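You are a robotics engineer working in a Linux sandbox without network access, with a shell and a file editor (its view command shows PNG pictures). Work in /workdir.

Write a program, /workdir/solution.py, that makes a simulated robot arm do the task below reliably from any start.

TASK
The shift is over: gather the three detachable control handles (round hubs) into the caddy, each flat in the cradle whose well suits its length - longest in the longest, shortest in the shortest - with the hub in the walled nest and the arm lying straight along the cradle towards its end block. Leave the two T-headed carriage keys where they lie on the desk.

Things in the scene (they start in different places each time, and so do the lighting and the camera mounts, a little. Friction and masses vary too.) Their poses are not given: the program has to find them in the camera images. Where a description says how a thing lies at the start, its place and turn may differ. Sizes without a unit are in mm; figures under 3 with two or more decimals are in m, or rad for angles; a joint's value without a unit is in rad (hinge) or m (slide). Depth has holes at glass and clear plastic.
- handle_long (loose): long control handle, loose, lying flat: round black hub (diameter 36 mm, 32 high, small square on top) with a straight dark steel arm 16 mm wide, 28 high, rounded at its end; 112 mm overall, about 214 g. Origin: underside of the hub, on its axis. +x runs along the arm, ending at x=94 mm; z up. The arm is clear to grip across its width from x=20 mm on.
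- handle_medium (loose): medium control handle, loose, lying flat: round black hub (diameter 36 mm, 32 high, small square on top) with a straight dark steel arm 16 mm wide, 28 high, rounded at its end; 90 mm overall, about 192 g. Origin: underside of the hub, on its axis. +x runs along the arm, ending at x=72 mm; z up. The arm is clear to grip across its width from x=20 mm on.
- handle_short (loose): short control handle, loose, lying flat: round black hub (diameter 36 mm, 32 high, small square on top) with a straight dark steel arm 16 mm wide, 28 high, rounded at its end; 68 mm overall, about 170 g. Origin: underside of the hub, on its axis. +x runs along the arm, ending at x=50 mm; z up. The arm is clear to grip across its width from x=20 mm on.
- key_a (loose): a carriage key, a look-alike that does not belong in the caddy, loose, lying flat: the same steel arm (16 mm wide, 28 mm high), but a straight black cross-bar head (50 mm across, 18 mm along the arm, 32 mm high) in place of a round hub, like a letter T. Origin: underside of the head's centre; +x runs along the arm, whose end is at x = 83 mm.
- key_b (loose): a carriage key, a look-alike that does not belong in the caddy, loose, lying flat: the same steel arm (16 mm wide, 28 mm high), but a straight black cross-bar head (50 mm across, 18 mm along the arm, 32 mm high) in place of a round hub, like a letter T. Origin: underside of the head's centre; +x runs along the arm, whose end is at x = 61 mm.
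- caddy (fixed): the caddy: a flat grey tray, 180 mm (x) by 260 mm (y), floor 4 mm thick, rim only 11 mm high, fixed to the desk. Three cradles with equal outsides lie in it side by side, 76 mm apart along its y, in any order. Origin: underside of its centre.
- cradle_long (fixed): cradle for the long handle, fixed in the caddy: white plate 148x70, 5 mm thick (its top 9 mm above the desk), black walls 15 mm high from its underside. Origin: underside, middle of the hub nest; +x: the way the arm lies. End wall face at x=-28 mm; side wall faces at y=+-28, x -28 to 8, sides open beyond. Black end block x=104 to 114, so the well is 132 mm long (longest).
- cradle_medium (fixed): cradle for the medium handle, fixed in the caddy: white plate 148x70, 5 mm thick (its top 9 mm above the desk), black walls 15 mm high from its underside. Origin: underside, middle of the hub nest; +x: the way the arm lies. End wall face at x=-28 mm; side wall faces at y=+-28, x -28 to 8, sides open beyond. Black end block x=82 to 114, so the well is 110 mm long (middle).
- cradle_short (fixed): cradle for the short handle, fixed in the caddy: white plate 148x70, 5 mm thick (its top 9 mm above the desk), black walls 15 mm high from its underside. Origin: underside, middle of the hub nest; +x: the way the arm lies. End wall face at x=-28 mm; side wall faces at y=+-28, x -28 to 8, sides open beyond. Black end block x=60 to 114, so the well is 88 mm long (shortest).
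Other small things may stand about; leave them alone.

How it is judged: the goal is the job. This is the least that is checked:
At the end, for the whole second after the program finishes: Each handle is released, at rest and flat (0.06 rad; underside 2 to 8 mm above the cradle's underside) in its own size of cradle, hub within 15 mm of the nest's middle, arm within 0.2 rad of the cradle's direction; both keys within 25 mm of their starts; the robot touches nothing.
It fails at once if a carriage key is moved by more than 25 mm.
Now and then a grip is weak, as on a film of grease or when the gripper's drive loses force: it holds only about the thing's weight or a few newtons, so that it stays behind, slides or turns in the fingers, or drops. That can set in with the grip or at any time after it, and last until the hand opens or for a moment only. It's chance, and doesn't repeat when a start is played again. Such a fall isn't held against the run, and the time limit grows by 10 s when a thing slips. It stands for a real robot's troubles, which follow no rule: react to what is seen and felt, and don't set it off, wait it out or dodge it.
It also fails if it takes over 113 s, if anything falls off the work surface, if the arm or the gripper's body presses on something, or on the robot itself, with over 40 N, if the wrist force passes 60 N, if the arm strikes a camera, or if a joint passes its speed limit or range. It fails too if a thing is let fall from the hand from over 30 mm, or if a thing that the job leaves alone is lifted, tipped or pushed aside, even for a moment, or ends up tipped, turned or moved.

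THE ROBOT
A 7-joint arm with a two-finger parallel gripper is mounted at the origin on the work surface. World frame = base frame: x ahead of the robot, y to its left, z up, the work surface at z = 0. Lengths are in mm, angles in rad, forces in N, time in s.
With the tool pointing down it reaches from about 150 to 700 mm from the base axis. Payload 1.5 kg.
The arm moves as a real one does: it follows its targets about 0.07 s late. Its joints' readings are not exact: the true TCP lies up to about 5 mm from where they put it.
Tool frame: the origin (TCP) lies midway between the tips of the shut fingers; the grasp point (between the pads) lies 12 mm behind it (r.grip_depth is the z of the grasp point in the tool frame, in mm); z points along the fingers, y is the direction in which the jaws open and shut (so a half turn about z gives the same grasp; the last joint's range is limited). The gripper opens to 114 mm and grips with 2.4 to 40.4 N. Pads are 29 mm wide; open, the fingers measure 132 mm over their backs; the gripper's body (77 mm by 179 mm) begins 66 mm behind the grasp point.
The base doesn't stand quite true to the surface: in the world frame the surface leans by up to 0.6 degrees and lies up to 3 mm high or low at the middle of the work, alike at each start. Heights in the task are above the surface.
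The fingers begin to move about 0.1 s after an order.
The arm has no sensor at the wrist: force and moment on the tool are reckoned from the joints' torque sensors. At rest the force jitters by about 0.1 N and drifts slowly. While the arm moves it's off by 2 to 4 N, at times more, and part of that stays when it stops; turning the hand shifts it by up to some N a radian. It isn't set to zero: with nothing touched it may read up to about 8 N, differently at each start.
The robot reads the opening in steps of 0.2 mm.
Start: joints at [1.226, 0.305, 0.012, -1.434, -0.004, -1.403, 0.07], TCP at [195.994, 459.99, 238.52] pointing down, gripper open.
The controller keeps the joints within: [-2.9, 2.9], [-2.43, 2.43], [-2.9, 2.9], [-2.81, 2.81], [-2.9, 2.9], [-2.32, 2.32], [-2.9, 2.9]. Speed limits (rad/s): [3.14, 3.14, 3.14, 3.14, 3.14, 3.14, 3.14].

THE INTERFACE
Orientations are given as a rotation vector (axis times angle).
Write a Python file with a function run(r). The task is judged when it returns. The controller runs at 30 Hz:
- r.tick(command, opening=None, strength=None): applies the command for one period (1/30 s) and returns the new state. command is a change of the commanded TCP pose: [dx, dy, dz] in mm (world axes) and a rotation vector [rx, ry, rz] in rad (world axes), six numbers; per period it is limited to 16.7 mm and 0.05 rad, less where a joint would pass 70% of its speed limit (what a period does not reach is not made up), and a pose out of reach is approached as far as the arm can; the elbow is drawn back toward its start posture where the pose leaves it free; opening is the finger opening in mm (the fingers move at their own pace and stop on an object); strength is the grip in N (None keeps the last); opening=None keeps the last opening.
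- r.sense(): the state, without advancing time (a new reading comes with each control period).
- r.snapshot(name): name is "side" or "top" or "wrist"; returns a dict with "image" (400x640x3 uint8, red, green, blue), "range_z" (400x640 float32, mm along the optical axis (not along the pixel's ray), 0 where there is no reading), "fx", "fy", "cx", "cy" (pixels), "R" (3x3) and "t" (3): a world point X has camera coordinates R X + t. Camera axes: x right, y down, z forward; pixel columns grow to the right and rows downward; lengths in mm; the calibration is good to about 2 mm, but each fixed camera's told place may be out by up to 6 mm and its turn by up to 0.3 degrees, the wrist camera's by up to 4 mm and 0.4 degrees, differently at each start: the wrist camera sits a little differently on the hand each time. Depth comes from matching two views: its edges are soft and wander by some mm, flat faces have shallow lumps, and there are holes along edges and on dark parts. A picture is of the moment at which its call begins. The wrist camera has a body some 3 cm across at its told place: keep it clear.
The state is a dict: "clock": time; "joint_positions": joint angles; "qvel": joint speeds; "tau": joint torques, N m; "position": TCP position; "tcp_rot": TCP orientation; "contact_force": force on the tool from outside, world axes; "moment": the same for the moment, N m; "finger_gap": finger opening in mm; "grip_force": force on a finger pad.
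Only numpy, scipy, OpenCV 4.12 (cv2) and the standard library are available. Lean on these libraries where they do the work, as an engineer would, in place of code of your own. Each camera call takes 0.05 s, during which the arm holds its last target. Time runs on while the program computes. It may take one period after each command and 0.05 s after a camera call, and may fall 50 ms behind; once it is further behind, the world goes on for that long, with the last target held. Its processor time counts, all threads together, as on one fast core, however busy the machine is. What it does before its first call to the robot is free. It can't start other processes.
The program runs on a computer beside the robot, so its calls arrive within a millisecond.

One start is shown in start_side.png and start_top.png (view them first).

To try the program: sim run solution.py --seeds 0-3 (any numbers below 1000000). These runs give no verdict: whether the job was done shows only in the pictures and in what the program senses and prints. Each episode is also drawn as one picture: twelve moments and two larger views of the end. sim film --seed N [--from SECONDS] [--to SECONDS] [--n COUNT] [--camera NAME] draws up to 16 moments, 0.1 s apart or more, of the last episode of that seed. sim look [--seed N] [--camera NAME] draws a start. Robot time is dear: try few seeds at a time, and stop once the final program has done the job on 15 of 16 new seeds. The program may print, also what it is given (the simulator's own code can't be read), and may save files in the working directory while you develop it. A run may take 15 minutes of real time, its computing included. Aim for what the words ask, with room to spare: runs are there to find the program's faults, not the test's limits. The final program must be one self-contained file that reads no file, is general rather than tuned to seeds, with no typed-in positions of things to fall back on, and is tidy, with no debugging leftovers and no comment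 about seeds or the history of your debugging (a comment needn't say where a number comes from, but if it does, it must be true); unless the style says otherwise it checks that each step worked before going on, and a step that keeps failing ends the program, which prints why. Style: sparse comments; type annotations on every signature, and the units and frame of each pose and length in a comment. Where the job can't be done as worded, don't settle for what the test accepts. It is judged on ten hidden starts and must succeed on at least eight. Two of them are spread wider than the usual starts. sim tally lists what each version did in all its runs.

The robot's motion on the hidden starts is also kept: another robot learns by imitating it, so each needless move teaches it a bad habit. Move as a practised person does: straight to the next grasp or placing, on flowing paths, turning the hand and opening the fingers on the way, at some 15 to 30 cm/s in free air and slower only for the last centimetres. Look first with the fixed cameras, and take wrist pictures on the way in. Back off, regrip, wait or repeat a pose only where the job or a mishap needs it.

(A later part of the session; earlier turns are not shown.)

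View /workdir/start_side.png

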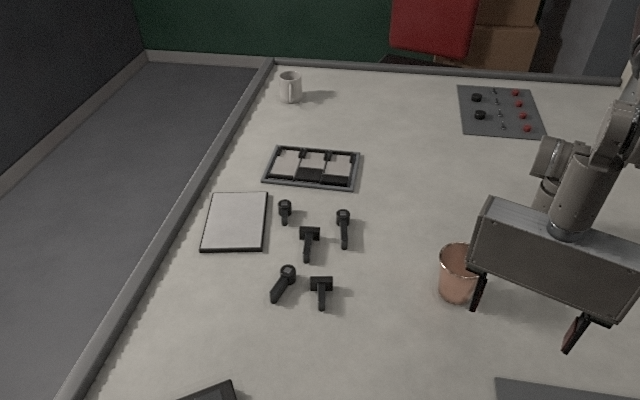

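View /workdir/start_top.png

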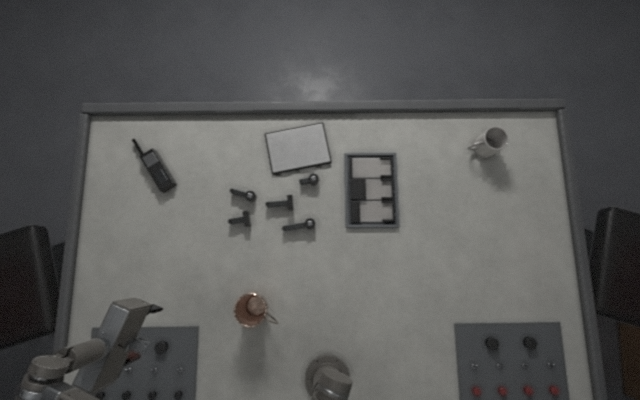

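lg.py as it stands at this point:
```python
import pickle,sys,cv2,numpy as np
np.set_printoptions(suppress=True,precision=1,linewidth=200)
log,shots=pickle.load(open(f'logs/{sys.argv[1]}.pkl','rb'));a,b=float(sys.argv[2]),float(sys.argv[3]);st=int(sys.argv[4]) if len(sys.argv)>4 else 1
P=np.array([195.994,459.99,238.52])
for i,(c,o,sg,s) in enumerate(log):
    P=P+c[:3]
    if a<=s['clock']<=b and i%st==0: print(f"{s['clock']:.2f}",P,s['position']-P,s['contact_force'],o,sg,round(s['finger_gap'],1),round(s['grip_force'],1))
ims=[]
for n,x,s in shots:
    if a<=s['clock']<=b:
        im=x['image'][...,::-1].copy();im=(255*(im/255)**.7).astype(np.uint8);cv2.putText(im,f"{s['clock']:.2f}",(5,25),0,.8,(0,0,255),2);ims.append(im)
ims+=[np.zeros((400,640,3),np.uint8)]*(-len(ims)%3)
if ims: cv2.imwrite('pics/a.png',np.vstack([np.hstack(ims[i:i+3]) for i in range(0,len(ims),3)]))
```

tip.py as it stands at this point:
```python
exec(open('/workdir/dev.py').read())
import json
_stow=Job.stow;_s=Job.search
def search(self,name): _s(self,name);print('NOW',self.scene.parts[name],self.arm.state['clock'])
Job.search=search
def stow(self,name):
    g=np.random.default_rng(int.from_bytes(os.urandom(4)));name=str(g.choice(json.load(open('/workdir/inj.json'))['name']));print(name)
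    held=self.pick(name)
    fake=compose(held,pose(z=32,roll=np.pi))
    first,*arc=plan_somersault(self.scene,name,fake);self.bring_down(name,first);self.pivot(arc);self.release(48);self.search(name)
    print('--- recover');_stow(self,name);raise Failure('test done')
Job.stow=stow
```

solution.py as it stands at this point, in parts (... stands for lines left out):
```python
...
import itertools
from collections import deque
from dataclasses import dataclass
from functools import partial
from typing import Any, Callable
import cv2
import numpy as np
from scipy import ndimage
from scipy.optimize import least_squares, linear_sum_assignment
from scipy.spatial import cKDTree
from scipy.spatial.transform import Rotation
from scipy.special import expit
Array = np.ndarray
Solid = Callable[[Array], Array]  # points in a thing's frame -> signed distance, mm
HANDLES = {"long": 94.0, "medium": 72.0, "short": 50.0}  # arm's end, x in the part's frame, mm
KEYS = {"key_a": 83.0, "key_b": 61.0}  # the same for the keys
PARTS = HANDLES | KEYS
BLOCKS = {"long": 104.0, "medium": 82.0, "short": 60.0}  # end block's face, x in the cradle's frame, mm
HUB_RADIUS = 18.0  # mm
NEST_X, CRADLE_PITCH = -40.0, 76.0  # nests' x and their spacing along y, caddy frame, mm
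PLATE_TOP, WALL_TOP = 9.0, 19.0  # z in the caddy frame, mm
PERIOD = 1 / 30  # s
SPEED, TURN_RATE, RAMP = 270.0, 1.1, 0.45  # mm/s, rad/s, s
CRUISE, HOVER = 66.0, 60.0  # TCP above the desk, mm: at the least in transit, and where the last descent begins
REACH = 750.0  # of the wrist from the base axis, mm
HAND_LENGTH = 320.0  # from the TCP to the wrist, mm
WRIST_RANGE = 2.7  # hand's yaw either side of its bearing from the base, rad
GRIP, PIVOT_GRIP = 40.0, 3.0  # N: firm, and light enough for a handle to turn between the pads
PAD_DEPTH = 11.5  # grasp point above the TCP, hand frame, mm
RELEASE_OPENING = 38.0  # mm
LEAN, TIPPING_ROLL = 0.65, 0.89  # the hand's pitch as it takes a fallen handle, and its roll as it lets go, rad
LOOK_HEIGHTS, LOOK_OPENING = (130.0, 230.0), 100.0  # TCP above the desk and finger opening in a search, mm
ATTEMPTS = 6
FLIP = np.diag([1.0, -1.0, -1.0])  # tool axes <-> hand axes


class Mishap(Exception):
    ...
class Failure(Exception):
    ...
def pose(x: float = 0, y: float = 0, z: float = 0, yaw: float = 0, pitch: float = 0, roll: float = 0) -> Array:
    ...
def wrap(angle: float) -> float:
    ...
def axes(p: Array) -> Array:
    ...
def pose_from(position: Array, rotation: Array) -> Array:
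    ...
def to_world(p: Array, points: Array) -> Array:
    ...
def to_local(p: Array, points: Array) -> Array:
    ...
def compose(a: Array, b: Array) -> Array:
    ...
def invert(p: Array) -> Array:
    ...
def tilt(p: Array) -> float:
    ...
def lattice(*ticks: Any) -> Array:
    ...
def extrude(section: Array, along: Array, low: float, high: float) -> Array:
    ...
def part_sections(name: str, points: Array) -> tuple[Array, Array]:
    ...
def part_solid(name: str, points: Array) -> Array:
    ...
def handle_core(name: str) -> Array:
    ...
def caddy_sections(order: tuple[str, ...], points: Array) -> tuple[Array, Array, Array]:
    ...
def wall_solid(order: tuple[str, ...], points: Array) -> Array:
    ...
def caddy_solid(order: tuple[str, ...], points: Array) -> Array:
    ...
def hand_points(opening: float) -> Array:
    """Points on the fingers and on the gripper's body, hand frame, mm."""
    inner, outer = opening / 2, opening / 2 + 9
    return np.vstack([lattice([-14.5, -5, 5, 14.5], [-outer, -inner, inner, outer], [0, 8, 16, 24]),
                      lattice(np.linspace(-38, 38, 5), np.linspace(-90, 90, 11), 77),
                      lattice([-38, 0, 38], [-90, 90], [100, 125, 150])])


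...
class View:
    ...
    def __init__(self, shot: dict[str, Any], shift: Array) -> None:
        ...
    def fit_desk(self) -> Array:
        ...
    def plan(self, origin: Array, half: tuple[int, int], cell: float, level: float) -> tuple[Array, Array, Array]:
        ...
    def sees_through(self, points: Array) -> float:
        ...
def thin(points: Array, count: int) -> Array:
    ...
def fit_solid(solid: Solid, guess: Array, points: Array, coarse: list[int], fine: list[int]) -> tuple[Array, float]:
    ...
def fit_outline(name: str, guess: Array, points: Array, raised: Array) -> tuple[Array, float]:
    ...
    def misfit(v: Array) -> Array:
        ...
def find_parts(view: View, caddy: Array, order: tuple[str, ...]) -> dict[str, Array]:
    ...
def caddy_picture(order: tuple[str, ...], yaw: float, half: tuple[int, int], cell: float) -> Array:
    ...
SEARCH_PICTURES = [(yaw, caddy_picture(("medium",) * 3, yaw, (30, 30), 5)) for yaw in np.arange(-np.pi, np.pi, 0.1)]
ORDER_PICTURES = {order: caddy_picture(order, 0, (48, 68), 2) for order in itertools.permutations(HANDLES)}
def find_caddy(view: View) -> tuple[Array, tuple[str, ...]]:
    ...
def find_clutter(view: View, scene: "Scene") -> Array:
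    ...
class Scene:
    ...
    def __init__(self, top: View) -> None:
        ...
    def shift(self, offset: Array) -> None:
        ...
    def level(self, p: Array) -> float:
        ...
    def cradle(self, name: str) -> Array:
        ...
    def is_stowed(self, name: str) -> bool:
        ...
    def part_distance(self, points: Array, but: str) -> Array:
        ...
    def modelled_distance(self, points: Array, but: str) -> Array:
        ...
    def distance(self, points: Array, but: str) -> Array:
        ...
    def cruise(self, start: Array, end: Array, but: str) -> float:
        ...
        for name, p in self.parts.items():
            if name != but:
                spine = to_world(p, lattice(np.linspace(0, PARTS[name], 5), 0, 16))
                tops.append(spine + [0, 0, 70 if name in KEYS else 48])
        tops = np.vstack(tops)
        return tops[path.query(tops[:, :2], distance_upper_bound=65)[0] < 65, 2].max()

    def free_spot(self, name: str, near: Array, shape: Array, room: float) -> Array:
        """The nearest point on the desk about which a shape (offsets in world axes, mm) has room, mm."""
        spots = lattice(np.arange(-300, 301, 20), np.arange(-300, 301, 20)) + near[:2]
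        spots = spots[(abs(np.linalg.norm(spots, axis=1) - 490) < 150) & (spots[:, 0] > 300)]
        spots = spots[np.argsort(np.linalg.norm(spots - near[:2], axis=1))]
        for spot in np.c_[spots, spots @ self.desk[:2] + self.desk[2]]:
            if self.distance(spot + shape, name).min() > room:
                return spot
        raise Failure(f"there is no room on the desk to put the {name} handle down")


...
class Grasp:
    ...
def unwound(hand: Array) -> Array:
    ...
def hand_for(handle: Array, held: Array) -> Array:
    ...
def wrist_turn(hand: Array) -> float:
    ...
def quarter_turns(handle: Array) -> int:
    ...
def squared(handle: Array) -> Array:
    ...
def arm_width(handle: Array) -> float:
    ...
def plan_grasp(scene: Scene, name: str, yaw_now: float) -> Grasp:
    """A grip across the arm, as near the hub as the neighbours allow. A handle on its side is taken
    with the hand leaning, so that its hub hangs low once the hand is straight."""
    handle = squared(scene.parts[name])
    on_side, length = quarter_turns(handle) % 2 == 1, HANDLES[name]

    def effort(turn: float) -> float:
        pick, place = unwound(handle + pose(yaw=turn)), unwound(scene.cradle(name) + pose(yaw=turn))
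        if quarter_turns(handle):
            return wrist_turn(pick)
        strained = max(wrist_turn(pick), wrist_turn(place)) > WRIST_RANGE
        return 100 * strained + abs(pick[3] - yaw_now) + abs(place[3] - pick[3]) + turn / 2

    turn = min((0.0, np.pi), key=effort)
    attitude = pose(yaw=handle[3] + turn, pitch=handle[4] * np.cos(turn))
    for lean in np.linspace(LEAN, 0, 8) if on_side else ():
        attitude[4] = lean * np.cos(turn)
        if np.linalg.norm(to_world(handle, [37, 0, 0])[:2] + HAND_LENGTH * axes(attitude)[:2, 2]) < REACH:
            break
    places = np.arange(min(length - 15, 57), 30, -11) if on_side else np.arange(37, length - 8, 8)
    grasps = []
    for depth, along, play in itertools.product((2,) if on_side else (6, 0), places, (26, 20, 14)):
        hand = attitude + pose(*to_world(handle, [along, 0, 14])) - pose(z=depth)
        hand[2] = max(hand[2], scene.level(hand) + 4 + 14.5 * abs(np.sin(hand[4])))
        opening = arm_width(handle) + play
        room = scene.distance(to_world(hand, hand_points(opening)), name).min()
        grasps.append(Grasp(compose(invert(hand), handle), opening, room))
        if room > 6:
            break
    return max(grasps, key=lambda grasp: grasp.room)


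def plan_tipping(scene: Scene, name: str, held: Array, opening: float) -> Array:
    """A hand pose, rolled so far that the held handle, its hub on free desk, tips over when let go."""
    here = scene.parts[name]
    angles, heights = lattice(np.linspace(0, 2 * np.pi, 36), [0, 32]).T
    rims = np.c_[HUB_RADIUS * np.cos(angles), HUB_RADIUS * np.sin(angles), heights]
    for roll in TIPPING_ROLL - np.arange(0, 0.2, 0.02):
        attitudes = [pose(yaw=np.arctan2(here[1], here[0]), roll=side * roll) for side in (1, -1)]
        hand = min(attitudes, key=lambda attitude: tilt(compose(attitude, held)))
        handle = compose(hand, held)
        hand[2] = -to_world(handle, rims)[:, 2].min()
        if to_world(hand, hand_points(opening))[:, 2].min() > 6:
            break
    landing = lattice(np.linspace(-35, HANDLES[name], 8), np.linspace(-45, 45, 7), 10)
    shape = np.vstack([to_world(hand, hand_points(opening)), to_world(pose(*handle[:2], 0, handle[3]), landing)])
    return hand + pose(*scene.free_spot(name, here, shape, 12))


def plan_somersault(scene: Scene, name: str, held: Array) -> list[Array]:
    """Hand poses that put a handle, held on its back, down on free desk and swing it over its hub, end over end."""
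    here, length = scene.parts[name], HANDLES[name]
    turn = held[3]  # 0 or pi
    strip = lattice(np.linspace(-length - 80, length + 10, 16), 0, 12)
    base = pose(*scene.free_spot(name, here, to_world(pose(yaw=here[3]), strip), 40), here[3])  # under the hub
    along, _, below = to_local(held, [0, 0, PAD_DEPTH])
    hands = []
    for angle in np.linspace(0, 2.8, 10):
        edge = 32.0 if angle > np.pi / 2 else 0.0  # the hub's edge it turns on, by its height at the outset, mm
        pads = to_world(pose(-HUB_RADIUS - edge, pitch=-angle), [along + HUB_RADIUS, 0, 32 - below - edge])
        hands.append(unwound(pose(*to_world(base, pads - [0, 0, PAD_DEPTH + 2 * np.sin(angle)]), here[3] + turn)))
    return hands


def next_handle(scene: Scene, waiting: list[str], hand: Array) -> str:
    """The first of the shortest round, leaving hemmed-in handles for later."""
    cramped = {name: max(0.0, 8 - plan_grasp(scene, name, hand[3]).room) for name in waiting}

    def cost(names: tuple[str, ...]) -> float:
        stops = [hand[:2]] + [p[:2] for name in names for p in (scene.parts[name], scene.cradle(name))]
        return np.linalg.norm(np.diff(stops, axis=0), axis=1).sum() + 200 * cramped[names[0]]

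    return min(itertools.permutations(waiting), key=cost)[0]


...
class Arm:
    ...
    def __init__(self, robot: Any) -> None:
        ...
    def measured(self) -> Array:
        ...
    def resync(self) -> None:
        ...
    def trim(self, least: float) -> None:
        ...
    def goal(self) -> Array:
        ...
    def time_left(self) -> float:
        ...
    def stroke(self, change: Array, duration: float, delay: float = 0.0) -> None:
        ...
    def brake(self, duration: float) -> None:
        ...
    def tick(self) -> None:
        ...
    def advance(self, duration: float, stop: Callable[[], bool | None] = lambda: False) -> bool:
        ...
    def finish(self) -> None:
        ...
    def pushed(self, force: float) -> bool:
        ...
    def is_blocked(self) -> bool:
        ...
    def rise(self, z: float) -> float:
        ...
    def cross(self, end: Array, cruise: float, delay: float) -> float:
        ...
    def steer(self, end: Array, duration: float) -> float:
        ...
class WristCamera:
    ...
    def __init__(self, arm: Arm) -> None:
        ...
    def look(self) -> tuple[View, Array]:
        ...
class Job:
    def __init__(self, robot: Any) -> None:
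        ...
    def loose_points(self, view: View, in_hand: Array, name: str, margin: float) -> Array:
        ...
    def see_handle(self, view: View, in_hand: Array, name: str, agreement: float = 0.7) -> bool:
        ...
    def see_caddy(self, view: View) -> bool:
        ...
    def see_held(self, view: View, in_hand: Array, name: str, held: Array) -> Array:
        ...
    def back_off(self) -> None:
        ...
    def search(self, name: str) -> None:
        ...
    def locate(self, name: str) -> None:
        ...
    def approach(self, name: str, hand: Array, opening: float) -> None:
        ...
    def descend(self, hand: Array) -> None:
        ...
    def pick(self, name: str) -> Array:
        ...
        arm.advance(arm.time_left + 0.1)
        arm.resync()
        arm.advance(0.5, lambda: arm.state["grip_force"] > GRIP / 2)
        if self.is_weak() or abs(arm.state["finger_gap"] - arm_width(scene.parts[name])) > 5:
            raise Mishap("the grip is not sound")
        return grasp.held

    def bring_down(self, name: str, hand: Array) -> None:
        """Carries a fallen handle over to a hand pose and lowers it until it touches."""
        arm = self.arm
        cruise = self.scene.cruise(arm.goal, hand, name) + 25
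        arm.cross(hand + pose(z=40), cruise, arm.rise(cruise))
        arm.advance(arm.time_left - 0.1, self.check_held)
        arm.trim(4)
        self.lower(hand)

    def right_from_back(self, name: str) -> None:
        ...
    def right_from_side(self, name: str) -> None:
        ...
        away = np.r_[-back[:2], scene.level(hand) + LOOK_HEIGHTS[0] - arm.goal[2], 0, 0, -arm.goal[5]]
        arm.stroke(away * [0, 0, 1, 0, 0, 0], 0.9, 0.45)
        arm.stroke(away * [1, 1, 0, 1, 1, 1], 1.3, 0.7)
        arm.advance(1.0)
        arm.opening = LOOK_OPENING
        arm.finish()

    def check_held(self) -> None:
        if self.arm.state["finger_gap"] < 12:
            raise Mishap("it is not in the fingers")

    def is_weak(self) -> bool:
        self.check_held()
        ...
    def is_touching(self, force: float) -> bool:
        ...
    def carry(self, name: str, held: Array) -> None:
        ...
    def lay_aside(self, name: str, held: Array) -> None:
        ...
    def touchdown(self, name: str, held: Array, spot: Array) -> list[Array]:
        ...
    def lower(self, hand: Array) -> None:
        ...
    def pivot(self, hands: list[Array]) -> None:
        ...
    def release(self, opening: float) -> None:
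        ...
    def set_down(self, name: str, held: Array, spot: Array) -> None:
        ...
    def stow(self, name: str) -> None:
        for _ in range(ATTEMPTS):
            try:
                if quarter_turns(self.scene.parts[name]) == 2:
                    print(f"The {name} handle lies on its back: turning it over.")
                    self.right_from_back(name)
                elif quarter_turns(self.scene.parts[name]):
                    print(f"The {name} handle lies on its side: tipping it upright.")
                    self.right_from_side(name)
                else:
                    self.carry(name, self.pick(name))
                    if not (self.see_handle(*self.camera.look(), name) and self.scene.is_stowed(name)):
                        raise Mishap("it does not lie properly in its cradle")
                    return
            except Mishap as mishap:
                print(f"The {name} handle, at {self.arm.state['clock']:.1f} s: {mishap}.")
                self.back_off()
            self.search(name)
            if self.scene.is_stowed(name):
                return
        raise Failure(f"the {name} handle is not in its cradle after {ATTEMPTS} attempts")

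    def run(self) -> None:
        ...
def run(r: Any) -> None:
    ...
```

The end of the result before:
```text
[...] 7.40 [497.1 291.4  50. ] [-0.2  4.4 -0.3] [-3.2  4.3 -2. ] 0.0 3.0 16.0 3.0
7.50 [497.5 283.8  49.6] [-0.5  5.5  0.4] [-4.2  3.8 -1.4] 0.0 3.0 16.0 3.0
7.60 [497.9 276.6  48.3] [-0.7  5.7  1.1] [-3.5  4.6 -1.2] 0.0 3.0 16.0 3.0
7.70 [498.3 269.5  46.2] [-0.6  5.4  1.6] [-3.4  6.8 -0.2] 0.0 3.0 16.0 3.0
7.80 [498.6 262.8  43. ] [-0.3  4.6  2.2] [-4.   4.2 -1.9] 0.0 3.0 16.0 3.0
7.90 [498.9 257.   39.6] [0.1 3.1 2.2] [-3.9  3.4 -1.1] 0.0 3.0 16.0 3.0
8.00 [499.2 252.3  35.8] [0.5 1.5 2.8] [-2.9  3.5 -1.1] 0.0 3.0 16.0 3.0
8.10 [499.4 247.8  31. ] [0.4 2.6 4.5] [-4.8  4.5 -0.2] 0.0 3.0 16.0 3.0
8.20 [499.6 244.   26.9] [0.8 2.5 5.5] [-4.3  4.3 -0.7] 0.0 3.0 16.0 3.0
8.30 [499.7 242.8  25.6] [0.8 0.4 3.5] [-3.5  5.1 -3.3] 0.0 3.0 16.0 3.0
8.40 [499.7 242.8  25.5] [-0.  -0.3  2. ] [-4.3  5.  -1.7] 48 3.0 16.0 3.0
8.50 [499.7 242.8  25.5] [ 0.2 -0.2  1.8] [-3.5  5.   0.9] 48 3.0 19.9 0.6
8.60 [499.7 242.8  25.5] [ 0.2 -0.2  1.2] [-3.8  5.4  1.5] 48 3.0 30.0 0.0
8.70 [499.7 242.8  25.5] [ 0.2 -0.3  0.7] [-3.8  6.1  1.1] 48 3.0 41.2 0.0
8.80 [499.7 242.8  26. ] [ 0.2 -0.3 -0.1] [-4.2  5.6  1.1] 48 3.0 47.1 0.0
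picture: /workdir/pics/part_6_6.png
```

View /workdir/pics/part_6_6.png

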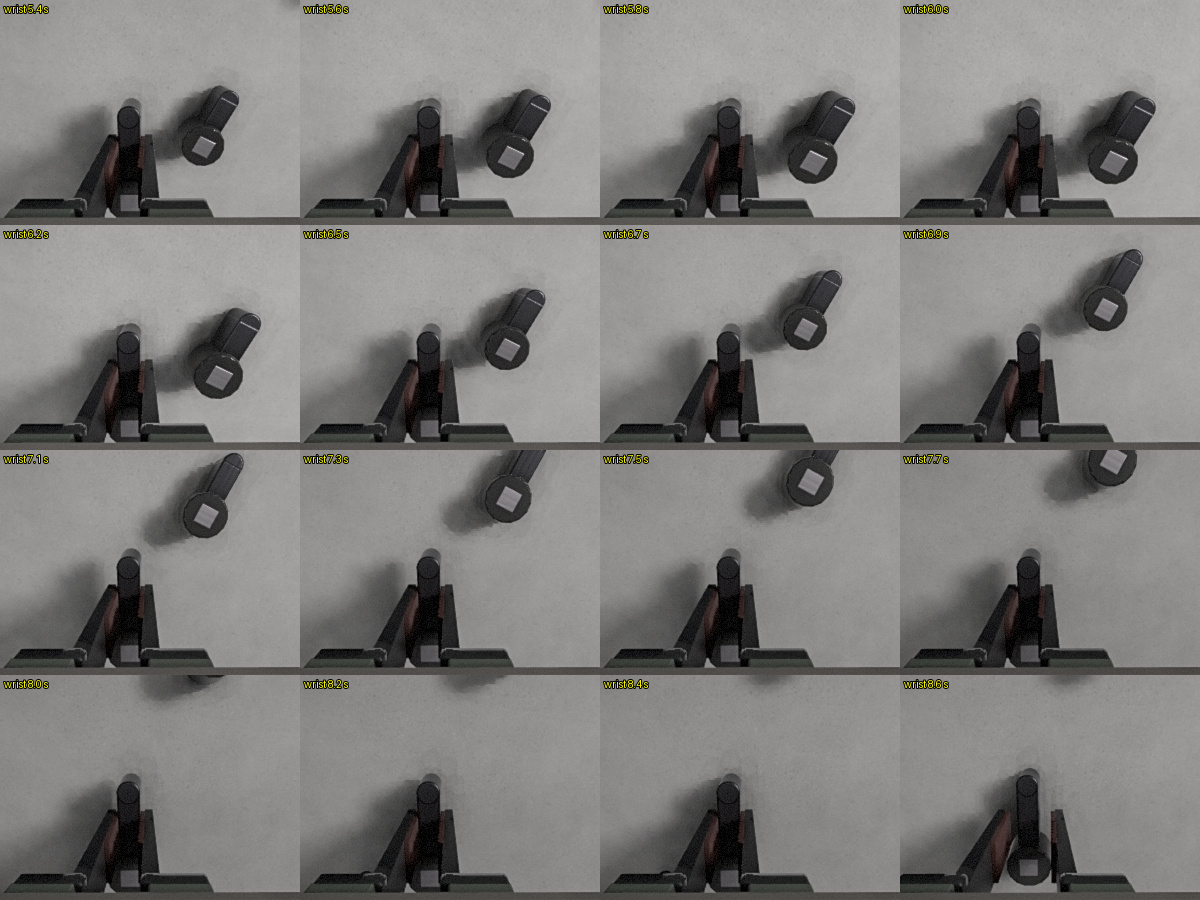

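```bash
cd /workdir; python3 - <<'E'
s=open('solution.py').read()
def rep(a,b):
    global s
    assert s.count(a)==1,(a,s.count(a));s=s.replace(a,b)
def sect(a,b,new):
    global s
    i=s.index(a);j=s.index(b,i);s=s[:i]+new+s[j:]
sect("def plan_somersault","def next_handle","")
rep("A handle on its side is taken","A fallen handle is taken")
rep("quarter_turns(handle) % 2 == 1, HANDLES","quarter_turns(handle) > 0, HANDLES")
s=s.replace("on_side","fallen");rep("        if quarter_turns(handle):\n","        if fallen:\n")
sect("def plan_tipping","def next_handle",'''def plan_tipping(scene: Scene, name: str, held: Array, opening: float) -> Array:
    """A hand pose that has the held handle's hub on free desk, and from which it topples when let go:
    upright if it lay on its side, or onto its side if it lay on its back."""
    here = scene.parts[name]
    bearing = np.arctan2(here[1], here[0])
    if quarter_turns(here) == 2:
        attitudes = [pose(yaw=bearing + np.pi / 2, pitch=-TIPPING_ANGLE * np.sign(axes(held)[0, 0]), roll=0.3)]
    else:
        side = min((1, -1), key=lambda side: tilt(compose(pose(roll=side * TIPPING_ANGLE), held)))
        attitudes = [pose(yaw=bearing, roll=side * (TIPPING_ANGLE - less)) for less in np.arange(0, 0.2, 0.02)]
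    angles, heights = lattice(np.linspace(0, 2 * np.pi, 36), [0, 32]).T
    rims = np.c_[HUB_RADIUS * np.cos(angles), HUB_RADIUS * np.sin(angles), heights]
    for hand in attitudes:
        handle = compose(hand, held)
        hand[2] = -to_world(handle, rims)[:, 2].min()
        if to_world(hand, hand_points(opening))[:, 2].min() > 6:
            break
    landing = lattice(np.linspace(-45, HANDLES[name] + 20, 9), np.linspace(-50, 50, 7), 10)
    shape = np.vstack([to_world(hand, hand_points(opening)), to_world(pose(*handle[:2], 0, handle[3]), landing)])
    return unwound(hand + pose(*scene.free_spot(name, here, shape, 12)))


''')
rep("LEAN, TIPPING_ROLL = 0.65, 0.89  # the hand's pitch as it takes a fallen handle, and its roll as it lets go, rad","LEAN, TIPPING_ANGLE = 0.65, 0.89  # the hand's tilt as it takes a fallen handle, and as it lets go of it, rad")
sect("    def bring_down","    def check_held",'''    def turn_over(self, name: str) -> None:
        """Turns a fallen handle a quarter turn towards upright."""
        arm, scene = self.arm, self.scene
        opening = arm_width(scene.parts[name]) + 16
        hand = plan_tipping(scene, name, self.pick(name), opening)
        cruise = max(scene.cruise(arm.goal, hand, name) + 25, hand[2] + 45)
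        arm.cross(hand + pose(z=40), cruise, arm.rise(cruise))
        arm.advance(arm.time_left - 0.1, self.check_held)
        arm.trim(4)
        self.lower(hand)
        self.release(opening)
        back = axes(arm.goal)[:, 2] * 55
        arm.stroke(pose(*back), 0.8)
        arm.stroke(pose(z=scene.level(hand) + LOOK_HEIGHTS[0] - arm.goal[2]), 0.9, 0.5)
        arm.stroke(np.r_[-back[:2], 0, 0, -arm.goal[4:]], 1.4, 0.8)
        arm.advance(1.0)
        arm.opening = LOOK_OPENING
        arm.finish()

''')
sect("                if quarter_turns(self.scene.parts[name]) == 2","                else:",'''                if quarter_turns(self.scene.parts[name]):
                    print(f"The {name} handle is not upright: turning it over.")
                    self.turn_over(name)
''')
open('solution.py','w').write(s)
E
cat > tip.py <<'E'
exec(open('/workdir/dev.py').read())
import json
_stow=Job.stow;_q=quarter_turns;_s=Job.search
def search(self,name): _s(self,name);print('NOW',self.scene.parts[name],self.arm.state['clock'])
Job.search=search
def stow(self,name):
    global quarter_turns
    name=json.load(open('/workdir/inj.json'))['name'];print(name)
    import inspect
    quarter_turns=lambda h:0 if inspect.currentframe().f_back.f_code.co_name=='squared' else 2
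    self.turn_over(name);quarter_turns=_q;self.search(name)
    print('--- recover');_stow(self,name);raise Failure('test done')
Job.stow=stow
E
echo '{"name":"long"}' > inj.json; sim run tip.py --seeds 5-6 | grep -v '   fit'; echo '{"name":"short"}' > inj.json; sim run tip.py --seeds 7-8 | grep -v '   fit'
```

```text
seed 5: ran (56.1 s, 0.27 s of it while the program computed)
  peaks (forces smoothed over 0.04 s; joint_speed as a share of its limit): {'wrist_N': 4.88, 'joint_speed': 0.45}
  printed:
    long
    NOW [477.8  376.59  19.94   0.84   0.12   1.57] 8.575
    --- recover
    The long handle is not upright: turning it over.
    NOW [441.65 349.59  19.61   0.82   0.11   1.56] 16.425
    The long handle is not upright: turning it over.
    NOW [422.4  306.22  19.94   1.15   0.11   1.57] 23.4917
    The long handle is not upright: turning it over.
    NOW [408.91 279.23  19.98   1.19   0.11   1.57] 31.225
    The long handle is not upright: turning it over.
    NOW [356.23 232.6   20.23   1.28   0.11   1.57] 38.9583
    The long handle is not upright: turning it over.
    NOW [342.79 226.22  20.26   1.28   0.11   1.57] 46.7917
    The long handle is not upright: turning it over.
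    NOW [348.63 220.27  20.43   1.26   0.11   1.58] 54.6583
    Stopped: the long handle is not in its cradle after 6 attempts.
    /workdir/logs/36.pkl 54.6583
seed 6: ran (61.63 s, 0.23 s of it while the program computed)
  peaks (forces smoothed over 0.04 s; joint_speed as a share of its limit): {'wrist_N': 4.3, 'joint_speed': 0.55}
  printed:
    long
    NOW [583.97 -54.47  26.68  -0.19   0.12  -1.57] 11.5333
    --- recover
    The long handle is not upright: turning it over.
    NOW [538.34  14.92  26.42  -0.55   0.11  -1.57] 19.9
    The long handle is not upright: turning it over.
    NOW [503.74  55.11  26.41  -0.74   0.11  -1.57] 27.7
    The long handle is not upright: turning it over.
    NOW [447.67  74.39  26.45  -0.72   0.12  -1.57] 35.7333
    The long handle is not upright: turning it over.
    NOW [387.56  87.64  26.22  -0.6    0.11  -1.57] 43.9
    The long handle is not upright: turning it over.
    NOW [347.63  74.9   26.46  -0.54   0.11  -1.58] 52.1
    The long handle is not upright: turning it over.
    NOW [307.27 104.05  26.54  -0.56   0.11  -1.58] 60.1667
    Stopped: the long handle is not in its cradle after 6 attempts.
    /workdir/logs/37.pkl 60.1667
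seed 5 drawn, picture: /workdir/pics/film_51_5.png
seed 6 drawn, picture: /workdir/pics/film_51_6.png
2 run
seed 7: ran (45.53 s, 0.36 s of it while the program computed)
  peaks (forces smoothed over 0.04 s; joint_speed as a share of its limit): {'wrist_N': 7.03, 'joint_speed': 0.71}
  printed:
    short
    NOW [621.28  -5.84  24.34   0.53   0.23   1.57] 9.4667
    --- recover
    The short handle is not upright: turning it over.
    NOW [587.65 -58.81  24.39   0.02   0.23   1.56] 17.4333
    The short handle is not upright: turning it over.
    NOW [555.84 -84.07  24.53  -0.07   0.23   1.58] 24.5583
    The short handle is not upright: turning it over.
    NOW [531.7  -87.58  24.42   0.27   0.23   1.56] 31.7833
    The short handle is not upright: turning it over.
    NOW [555.65 -88.66   6.99   0.09   0.01   0.01] 39.475
    Stopped: test done.
    /workdir/logs/39.pkl 44.175
seed 8: ran (23.75 s, 0.22 s of it while the program computed)
  peaks (forces smoothed over 0.04 s; joint_speed as a share of its limit): {'wrist_N': 6.99, 'joint_speed': 0.44}
  printed:
    short
    NOW [396.67 339.38  22.92   0.89   0.23   1.57] 8.425
    --- recover
    The short handle is not upright: turning it over.
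    NOW [372.48 315.33   5.34   1.06   0.    -0.  ] 16.8167
    Stopped: test done.
    /workdir/logs/38.pkl 22.4
seed 7 drawn, picture: /workdir/pics/film_53_7.png
seed 8 drawn, picture: /workdir/pics/film_53_8.png
2 run
```

```bash
cd /workdir; python3 lg.py 36 13 15.4 3; sim film --seed 5 --from 13.7 --to 15.2 --n 16 --camera wrist;  sim film --seed 7 --from 21.8 --to 23.3 --n 16 --camera wrist
```

View /workdir/pics/part_7_5.png

View /workdir/pics/part_8_7.png

```text
13.06 [475.6 376.6  69. ] [-0.8  1.5  2. ] [-0.6  0.  -6.8] 0.0 40.0 27.7 39.7
13.16 [477.6 373.9  65.4] [-0.6  1.7  4.1] [-1.3 -0.9 -6.5] 0.0 40.0 27.7 39.7
13.26 [477.8 373.6  57.9] [ 1.2 -0.9  6.2] [-0.9 -1.1 -6.7] 0.0 40.0 27.7 39.7
13.36 [477.8 373.6  48.4] [ 2.5 -3.   7.1] [ 1.3 -0.8 -6.9] 0.0 40.0 27.7 39.7
13.46 [477.8 373.6  39.6] [ 1.1 -1.4  5.3] [ 0.1  0.8 -7.7] 0.0 40.0 27.7 39.7
13.56 [477.8 373.6  33.4] [-0.1 -0.2  3.3] [-0.1  0.3 -6.9] 0.0 40.0 27.7 39.7
13.66 [477.8 373.6  30. ] [-0.8  0.7  1.6] [ 0.2 -0.8 -6.5] 0.0 40.0 27.7 39.7
13.76 [477.8 373.6  27.5] [-1.2  1.6  1.4] [ 0.6 -0.7 -6.9] 0.0 40.0 27.7 39.7
13.86 [477.8 373.6  25.6] [-0.7  1.1  1.8] [ 1.1 -0.7 -5. ] 0.0 40.0 27.7 39.7
13.96 [477.8 373.6  24.7] [0.3 0.3 2.1] [-0.9 -0.1 -1.8] 0.0 40.0 27.7 39.7
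14.06 [477.8 373.6  25.8] [0.7 0.  0.9] [-1.  -0.5  0. ] 44.0 40.0 27.7 39.7
14.16 [477.8 373.6  26.9] [ 0.3  0.6 -2.2] [-0.   0.7 -6.9] 44.0 40.0 31.6 0.4
14.26 [477.8 373.6  26.9] [ 0.5 -0.5 -1.6] [ 1.3  0.8 -4.7] 44.0 40.0 41.1 0.0
14.36 [477.1 374.4  28. ] [ 0.8 -1.8 -3.1] [-0.2  0.1 -5.4] 44.0 40.0 43.7 0.0
14.46 [474.6 377.6  32.5] [ 2.  -6.1 -6.5] [-0.5 -0.6 -4.9] 44.0 40.0 44.0 0.0
14.56 [470.1 383.3  40.7] [  5.  -10.7  -8.1] [-0.3 -0.5 -4.7] 44.0 40.0 44.0 0.0
14.66 [464.5 390.4  50.8] [ 5.4 -8.6 -8. ] [-0.4 -0.  -4.2] 44.0 40.0 44.0 0.0
14.76 [459.5 396.8  59.9] [ 4.1 -5.6 -6.2] [-0.2 -1.4 -1.9] 44.0 40.0 44.0 0.0
14.86 [456.3 400.8  66.9] [ 0.9 -1.2 -4.4] [ 0.8  1.3 -2.8] 44.0 40.0 44.0 0.0
14.96 [455.1 402.3  74.2] [-1.5  1.6 -5.2] [-2.   0.3 -3.1] 44.0 40.0 44.0 0.0
15.06 [455.  402.4  84.4] [-1.9  1.2 -7.4] [-1.   0.1 -4.4] 44.0 40.0 44.0 0.0
15.16 [455.2 402.1  97.9] [-2.3  1.6 -9.7] [ 0.3  1.9 -5.9] 44.0 40.0 44.0 0.0
15.26 [456.1 401.  112. ] [-2.1  2.3 -9.5] [ 0.5  2.  -5.1] 100.0 40.0 44.0 0.0
15.36 [457.8 398.9 123.4] [-2.3  2.8 -7.3] [-0.2 -0.3 -3.9] 100.0 40.0 45.3 0.0
picture: /workdir/pics/part_7_5.png
picture: /workdir/pics/part_8_7.png
```

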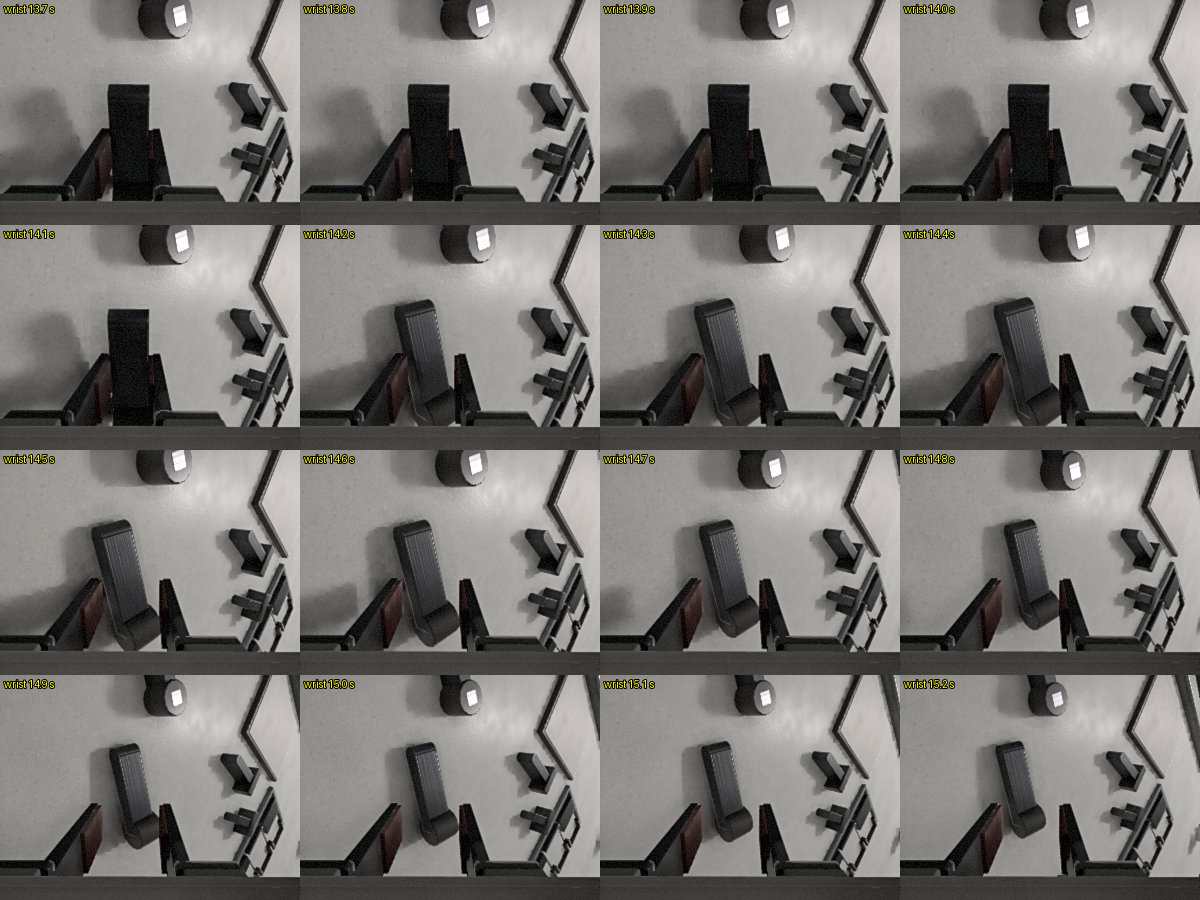

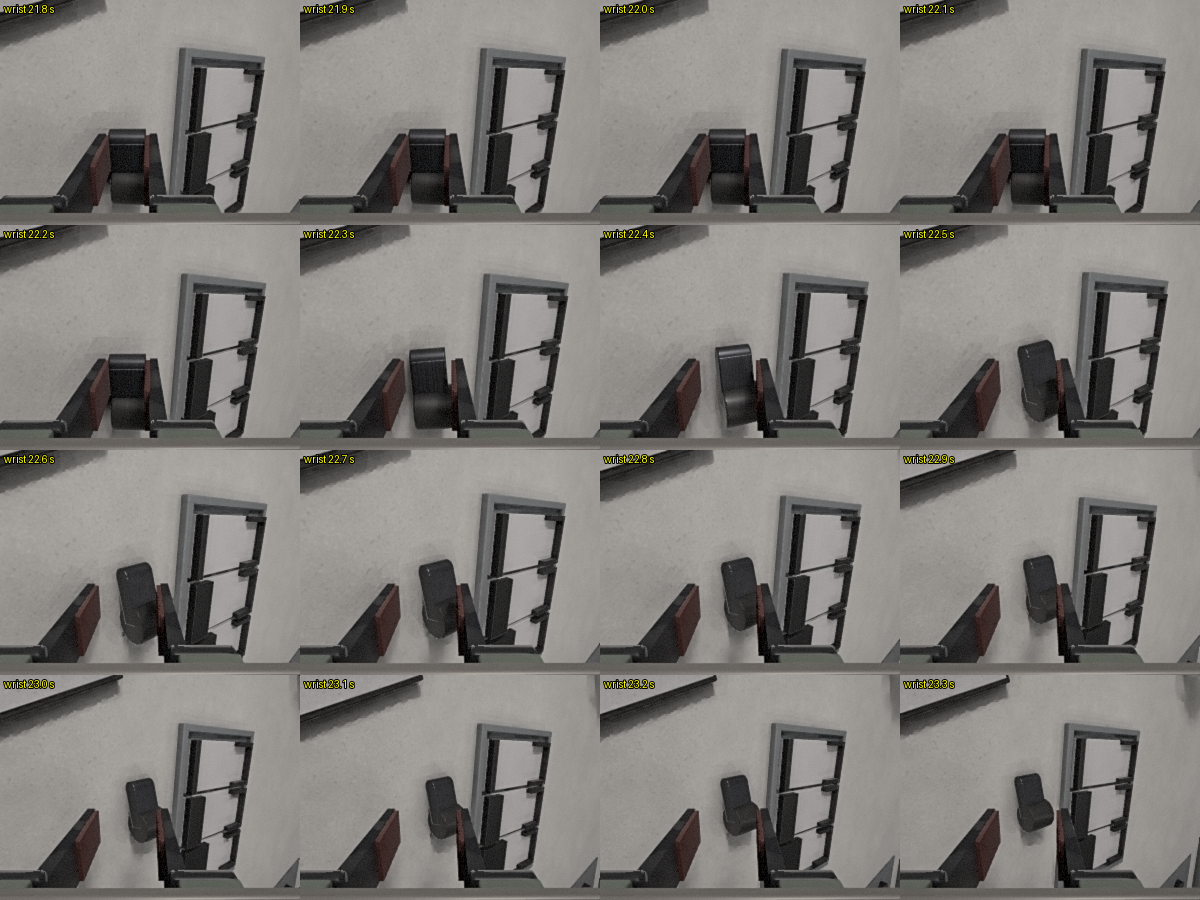

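```bash
cd /workdir; cat > v9.py <<'E'
import pickle,sys
from solution import *
np.set_printoptions(suppress=True,precision=2,linewidth=200)
for k in sys.argv[1:]:
    log,_=pickle.load(open(f'logs/{k}.pkl','rb'));po=None;print(k)
    for c,o,st,s in log:
        if o is not None and po is not None and ((o==0)!=(po==0)):
            print('  ','close' if o==0 else 'open ',round(s['clock'],1),pose_from(s['position'],Rotation.from_rotvec(s['tcp_rot']).as_matrix()@FLIP),s['joint_positions'],round(s['finger_gap'],1))
        po=o
E
python3 v9.py 36 37 39 38 28
```

```text
36
   close 2.5 [471.79 410.56  20.17   1.6    0.56   0.  ] [ 0.92  1.09  0.04 -0.82 -0.37 -1.69 -0.61] 42.1
   open  6.2 [472.49 358.67  77.67   2.21  -0.91   0.3 ] [ 0.14  1.03  0.48 -0.94  0.4  -1.73 -1.88] 15.8
   close 11.0 [513.93 403.37  17.12   0.85   0.28   0.  ] [ 0.73  1.05  0.   -0.79 -0.03 -1.58 -0.11] 47.9
   open  14.0 [478.37 373.68  26.73   0.68   0.01  -0.74] [ 1.19  0.95 -0.27 -1.32 -0.51 -1.22  0.58] 27.7
   close 18.0 [489.49 380.19  17.82   0.81   0.47   0.  ] [ 0.69  1.12  0.15 -0.67 -0.15 -1.82 -0.03] 54.0
   open  21.1 [442.34 348.91  36.62   0.68   0.01  -0.9 ] [ 1.28  0.93 -0.26 -1.44 -0.63 -1.27  0.74] 27.7
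   close 25.3 [460.49 350.01  19.67   1.14   0.65   0.  ] [ 0.77  1.12  0.12 -0.77 -0.29 -1.88 -0.28] 54.0
   open  28.8 [423.57 325.97  41.41   0.63   0.    -0.9 ] [ 1.3   0.9  -0.28 -1.51 -0.59 -1.26  0.78] 27.5
   close 33.1 [444.18 326.15  19.64   1.2    0.65   0.  ] [ 0.78  1.03  0.09 -0.97 -0.29 -1.76 -0.31] 54.0
   open  36.5 [370.88 278.51  41.77   0.6    0.01  -0.89] [ 1.37  0.81 -0.28 -1.72 -0.58 -1.22  0.88] 27.5
   close 40.9 [386.77 282.32  20.04   1.28   0.65   0.  ] [ 0.84  0.86  0.04 -1.33 -0.27 -1.56 -0.32] 54.0
   open  44.4 [357.45 272.22  41.55   0.59   0.01  -0.89] [ 1.38  0.79 -0.27 -1.74 -0.57 -1.23  0.91] 27.5
   close 48.7 [373.41 276.08  19.96   1.28   0.65   0.  ] [ 0.85  0.84  0.03 -1.38 -0.26 -1.54 -0.31] 54.0
   open  52.2 [364.09 265.67  41.59   0.59   0.01  -0.9 ] [ 1.37  0.79 -0.28 -1.75 -0.59 -1.21  0.9 ] 27.5
37
   close 3.8 [621.85   7.66  24.47  -1.55  -0.65  -0.01] [ 0.57  0.99 -0.42 -1.24 -0.3  -1.17  1.99] 42.1
   open  9.1 [563.79 -28.71  82.07   1.5    0.9    0.31] [ 0.31  1.    0.03 -1.08 -0.64 -1.79 -0.91] 15.8
   close 14.2 [641.36 -48.38  24.48  -0.18   0.37   0.  ] [-0.06  1.11  0.03 -0.65  0.03 -1.75  0.14] 54.0
   open  17.5 [584.76 -10.52  35.46  -0.09  -0.     0.87] [-0.59  0.84  0.34 -1.41  0.63 -1.24 -0.55] 27.4
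   close 21.7 [596.49  -4.1   26.19  -0.55   0.65  -0.  ] [-0.17  1.16  0.25 -0.64  0.1  -1.93  0.56] 54.0
   open  25.3 [542.07  19.42  45.94   0.03   0.     0.89] [-0.6   0.79  0.39 -1.5   0.59 -1.27 -0.6 ] 27.1
   close 29.7 [556.98  25.94  25.28  -0.75   0.65  -0.  ] [-0.2   0.98  0.19 -1.01  0.25 -1.68  0.67] 54.0
   open  33.3 [487.95  40.19  47.42   0.11   0.     0.89] [-0.58  0.73  0.36 -1.63  0.61 -1.26 -0.69] 27.1
   close 37.8 [501.15  46.48  25.42  -0.73   0.65  -0.  ] [-0.16  0.86  0.15 -1.26  0.29 -1.55  0.61] 54.0
   open  41.5 [430.72  58.13  45.49   0.16   0.     0.89] [-0.54  0.66  0.29 -1.78  0.65 -1.24 -0.81] 27.1
   close 45.9 [443.85  69.25  25.44  -0.61   0.65  -0.  ] [-0.09  0.78  0.12 -1.44  0.28 -1.48  0.53] 54.0
   open  49.7 [391.14  49.85  45.64   0.22   0.     0.89] [-0.52  0.63  0.22 -1.84  0.64 -1.28 -0.9 ] 27.1
   close 54.1 [405.2   57.38  25.15  -0.53   0.65  -0.  ] [-0.08  0.72  0.11 -1.55  0.25 -1.45  0.44] 54.0
   open  57.7 [350.46  76.94  45.17   0.21   0.     0.89] [-0.47  0.57  0.18 -1.98  0.7  -1.22 -0.97] 27.1
39
   close 3.3 [620.73 183.17  22.75   1.35   0.56   0.  ] [ 0.54  1.1  -0.03 -0.81 -0.37 -1.63 -0.78] 42.1
   open  7.1 [595.51 -33.48  54.96   1.81  -0.89   0.29] [-0.42  1.21  0.48 -0.59  0.25 -2.02 -1.99] 15.6
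   close 11.8 [654.64  -2.54  13.06   0.53   0.29   0.  ] [ 0.03  1.01  0.19 -0.87 -0.27 -1.55 -0.33] 42.1
   open  15.0 [619.37 -64.41  24.78  -0.01   0.    -0.71] [ 0.4   0.92 -0.24 -1.34 -0.54 -1.15  0.54] 27.7
   close 18.9 [622.44 -70.6   20.66   0.02   0.37   0.  ] [-0.09  1.04  0.13 -0.8  -0.12 -1.67 -0.02] 54.0
   open  22.1 [588.97 -78.93  30.12  -0.09   0.    -0.71] [ 0.38  0.88 -0.22 -1.4  -0.55 -1.18  0.6 ] 27.4
   close 26.1 [588.4  -99.44  21.98  -0.07   0.48   0.  ] [-0.15  1.05  0.13 -0.81 -0.11 -1.76  0.02] 54.0
   open  29.4 [557.25 -84.05  32.48  -0.14   0.01  -0.81] [ 0.42  0.89 -0.23 -1.47 -0.6  -1.22  0.72] 27.2
   close 33.5 [569.84 -94.36  22.87   0.27   0.56   0.  ] [-0.07  1.05  0.12 -0.88 -0.24 -1.77 -0.23] 54.0
   open  37.0 [592.95 -91.65  34.12  -0.16   0.01  -0.9 ] [ 0.42  1.01 -0.26 -1.29 -0.61 -1.32  0.68] 27.1
   close 40.8 [591.85 -86.38  19.03   0.08   0.    -0.  ] [-0.12  0.7   0.06 -1.44 -0.05 -1.01 -0.14] 42.1
   open  43.9 [ 437.51 -233.79   24.53    1.39   -0.01    0.  ] [-0.53  0.49  0.14 -1.79 -0.08 -0.87 -1.75] 15.8
38
   close 2.3 [377.98 328.48  24.07   1.78   0.65  -0.  ] [ 1.06  0.82 -0.03 -1.43 -0.41 -1.41 -0.57] 42.1
   open  6.0 [383.42 299.19  55.38   2.21  -0.9    0.31] [ 0.12  0.85  0.33 -1.38  0.48 -1.56 -2.11] 15.6
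   close 10.9 [425.92 359.01  21.59   0.88   0.66   0.  ] [ 0.78  1.12  0.02 -0.77 -0.08 -1.9  -0.08] 54.0
   open  14.4 [395.69 340.98  34.55   0.72   0.    -0.89] [ 1.38  0.88 -0.29 -1.58 -0.61 -1.21  0.8 ] 27.2
   close 18.3 [390.67 346.95  17.85   1.09   0.     0.  ] [ 0.77  0.56  0.02 -1.7  -0.01 -0.89 -0.29] 42.1
   open  22.1 [ 434.79 -184.83   24.35    1.73   -0.01   -0.  ] [-0.28  0.48 -0.08 -1.82  0.07 -0.85 -2.12] 15.8
28
   close 3.3 [534.64  43.07  20.48   1.24   0.65   0.  ] [ 0.49  0.89 -0.14 -1.33 -0.38 -1.39 -0.71] 42.1
   open  6.7 [517.62 -12.15  46.17  -0.03   0.01   0.9 ] [-0.53  0.77  0.15 -1.53  0.74 -1.34 -0.73] 15.6
   close 10.9 [515.73 -23.27  19.9   -0.71   0.65  -0.  ] [-0.23  0.93  0.12 -1.14  0.24 -1.64  0.52] 54.0
   open  14.1 [482.43  26.25  41.65   0.06   0.01  -0.9 ] [ 0.66  0.77 -0.12 -1.72 -0.72 -1.26  0.94] 27.5
   close 17.8 [466.56  24.42  13.98   0.47  -0.    -0.  ] [ 0.11  0.47  0.02 -1.87 -0.01 -0.8  -0.34] 42.1
   open  21.2 [ 605.65 -337.74   19.86    1.32   -0.      0.  ] [-0.54  0.89  0.17 -1.06 -0.14 -1.21 -1.7 ] 15.8
```

```bash
cd /workdir; python3 - <<'E'
s=open('solution.py').read()
def rep(a,b):
    global s
    assert s.count(a)==1,(a,s.count(a));s=s.replace(a,b)
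rep("LEAN, TIPPING_ANGLE = 0.65, 0.89  # the hand's tilt as it takes a fallen handle, and as it lets go of it, rad","LEAN = 0.8  # the hand's pitch as it takes a fallen handle, rad")
rep("pitch=-TIPPING_ANGLE * np.sign","pitch=-LEAN * np.sign")
rep("pose(roll=side * TIPPING_ANGLE)","pose(roll=side)")
rep("roll=side * (TIPPING_ANGLE - less)) for less in np.arange(0, 0.2, 0.02)]","roll=side * roll) for roll in np.arange(1.1, 0.7, -0.02)]")
rep(".min() > 6:\n            break\n    landing",".min() > 8:\n            break\n    landing")
rep("np.arange(min(length - 15, 57), 30, -11)","np.arange(length - 15, 30, -11)")
rep("[100, 125, 150])])","[100, 125, 150]),\n                      lattice([60, 92], [-32, 0], 150)])")
rep("on the fingers and on the gripper's body,","on the fingers, the gripper's body and the camera,")
rep('''        spots = spots[(abs(np.linalg.norm(spots, axis=1) - 490) < 150) & (spots[:, 0] > 300)]
        spots = spots[np.argsort(np.linalg.norm(spots - near[:2], axis=1))]
''','''        spots = spots[(np.linalg.norm(spots, axis=1) < REACH - 80) & (spots[:, 0] > 300)]
        beyond = np.maximum(np.linalg.norm(spots, axis=1) - radius, 0)
        spots = spots[np.argsort(np.linalg.norm(spots - near[:2], axis=1) + 3 * beyond)]
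''')
rep('''room: float) -> Array:
        """The nearest point on the desk about which a shape (offsets in world axes, mm) has room, mm."""''','''room: float, radius: float = REACH) -> Array:
        """The nearest point on the desk about which a shape (offsets in world axes, mm) has room, mm,
        if it can be within a radius, mm, of the base axis."""''')
rep("shape, 12)","shape, 12, REACH - HAND_LENGTH * np.sin(LEAN) - 40)")
open('solution.py','w').write(s)
E
sed -i 's/^def stow(self,name):/ATTEMPTS=3\ndef stow(self,name):/' tip.py
echo '{"name":"long"}' > inj.json; sim run tip.py --seeds 5-6 | grep -v '   fit'; echo '{"name":"short"}' > inj.json; sim run tip.py --seeds 7-7 | grep -v '   fit';  echo '{"name":"medium"}' > inj.json; sim run tip.py --seeds 9-9 | grep -v '   fit'; python3 v9.py 40 41 42 43
```

```text
seed 5: ran (9.9 s, 0.17 s of it while the program computed)
  peaks (forces smoothed over 0.04 s; joint_speed as a share of its limit): {'wrist_N': 5.15, 'joint_speed': 0.44}
  printed:
    long
    NOW [376.   318.06  19.87   1.25   0.11   1.57] 8.5
    --- recover
    The long handle is not upright: turning it over.
    Stopped: the fingers cannot get at the long handle.
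    /workdir/logs/40.pkl 8.5
seed 6: ran (27.71 s, 0.17 s of it while the program computed)
  peaks (forces smoothed over 0.04 s; joint_speed as a share of its limit): {'wrist_N': 5.36, 'joint_speed': 0.66}
  printed:
    long
    NOW [495.92 -51.25  26.61  -0.21   0.11  -1.57] 11.8083
    --- recover
    The long handle is not upright: turning it over.
    NOW [416.47  54.96   8.91  -0.69   0.     0.01] 20.5917
    Stopped: test done.
    /workdir/logs/41.pkl 26.3583
seed 5 drawn, picture: /workdir/pics/film_55_5.png
seed 6 drawn, picture: /workdir/pics/film_55_6.png
2 run
seed 7: ran (10.88 s, 0.18 s of it while the program computed)
  peaks (forces smoothed over 0.04 s; joint_speed as a share of its limit): {'wrist_N': 3.66, 'joint_speed': 0.43}
  printed:
    short
    NOW [401.91 130.77  24.14   0.58   0.23   1.58] 9.4667
    --- recover
    The short handle is not upright: turning it over.
    Stopped: the fingers cannot get at the short handle.
    /workdir/logs/42.pkl 9.4667
seed 7 drawn, picture: /workdir/pics/film_56_7.png
1 run
seed 9: ran (25.27 s, 0.13 s of it while the program computed)
  peaks (forces smoothed over 0.04 s; joint_speed as a share of its limit): {'wrist_N': 6.35, 'joint_speed': 0.5}
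  printed:
    medium
    NOW [473.11 191.99  22.51   0.51   0.15   1.56] 8.9167
    --- recover
    The medium handle is not upright: turning it over.
    The medium handle, at 12.1 s: it is not in the fingers.
    NOW [472.23 190.81  22.29   0.52   0.15   1.57] 13.45
    The medium handle is not upright: turning it over.
    NOW [395.06 152.93   4.82   0.85  -0.    -0.01] 21.0833
    The medium handle, at 23.4 s: it is not in the fingers.
    NOW [393.01 150.13   4.96   0.87  -0.     0.  ] 23.9167
    Stopped: the medium handle is not in its cradle after 3 attempts.
    /workdir/logs/43.pkl 23.9167
seed 9 drawn, picture: /workdir/pics/film_57_9.png
1 run
40
   close 2.5 [471.59 432.36  20.15   1.6    0.57   0.  ] [ 0.93  1.15  0.06 -0.69 -0.39 -1.78 -0.61] 42.1
   open  6.1 [373.19 297.42  98.73   2.2   -0.81   0.31] [ 0.15  0.72  0.31 -1.42  0.47 -1.56 -2.03] 15.6
41
   close 3.8 [617.67  33.76  23.84  -1.51  -0.8   -0.01] [ 0.66  1.06 -0.42 -1.21 -0.4  -1.24  2.1 ] 42.1
   open  9.4 [483.77 -25.51  98.4    1.5    0.8    0.31] [ 0.32  0.78  0.05 -1.41 -0.55 -1.65 -0.84] 15.6
   close 14.6 [576.75 -51.55  24.21  -0.21   0.69   0.  ] [-0.1   1.23  0.07 -0.52  0.04 -2.07  0.17] 54.0
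   open  18.2 [478.63  12.85  49.71  -0.1   -0.     1.  ] [-0.67  0.72  0.28 -1.73  0.8  -1.24 -0.81] 27.1
   close 22.2 [445.4   33.86  21.8   -0.69   0.    -0.  ] [ 0.17  0.43 -0.02 -1.92  0.01 -0.8   0.83] 42.1
   open  26.1 [ 496.87 -235.96   27.31    1.49   -0.      0.  ] [-0.51  0.58  0.18 -1.63 -0.12 -0.95 -1.78] 15.8
42
   close 3.3 [620.79 182.92  22.8    1.35   0.57   0.  ] [ 0.54  1.1  -0.03 -0.8  -0.38 -1.64 -0.78] 42.1
   open  7.1 [375.56 106.68  54.44   1.81  -0.8    0.3 ] [-0.25  0.65  0.2  -1.72  0.5  -1.4  -2.23] 15.6
43
   close 2.8 [467.83 213.03  24.09   1.74   0.8    0.  ] [ 0.91  0.88 -0.11 -1.46 -0.54 -1.38 -0.67] 42.1
   open  6.5 [458.6  159.63  79.4    1.87  -0.81   0.31] [-0.15  0.77  0.26 -1.39  0.48 -1.56 -2.06] 15.5
   close 11.4 [527.96 209.1   21.29   0.52   0.69   0.  ] [ 0.44  1.19  0.04 -0.64 -0.07 -2.   -0.05] 54.0
   open  12.2 [526.41 205.16  53.25   0.52   0.7    0.  ] [ 0.43  1.16  0.08 -0.62 -0.1  -2.06 -0.05] 3.7
   close 15.2 [526.83 209.25  22.35   0.53   0.69   0.  ] [ 0.42  1.18  0.13 -0.66 -0.14 -2.   -0.03] 54.0
   open  18.6 [434.23 190.05  41.91   0.39   0.    -0.96] [ 1.13  0.85 -0.26 -1.69 -0.64 -1.26  0.92] 27.1
   close 22.6 [418.95 180.75  17.65   0.87   0.     0.  ] [ 0.49  0.45 -0.01 -1.9   0.01 -0.8  -0.4 ] 42.1
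   open  23.4 [419.33 180.99  31.99   0.87  -0.     0.  ] [ 0.5   0.43 -0.02 -1.88  0.01 -0.83 -0.4 ] 3.1
```

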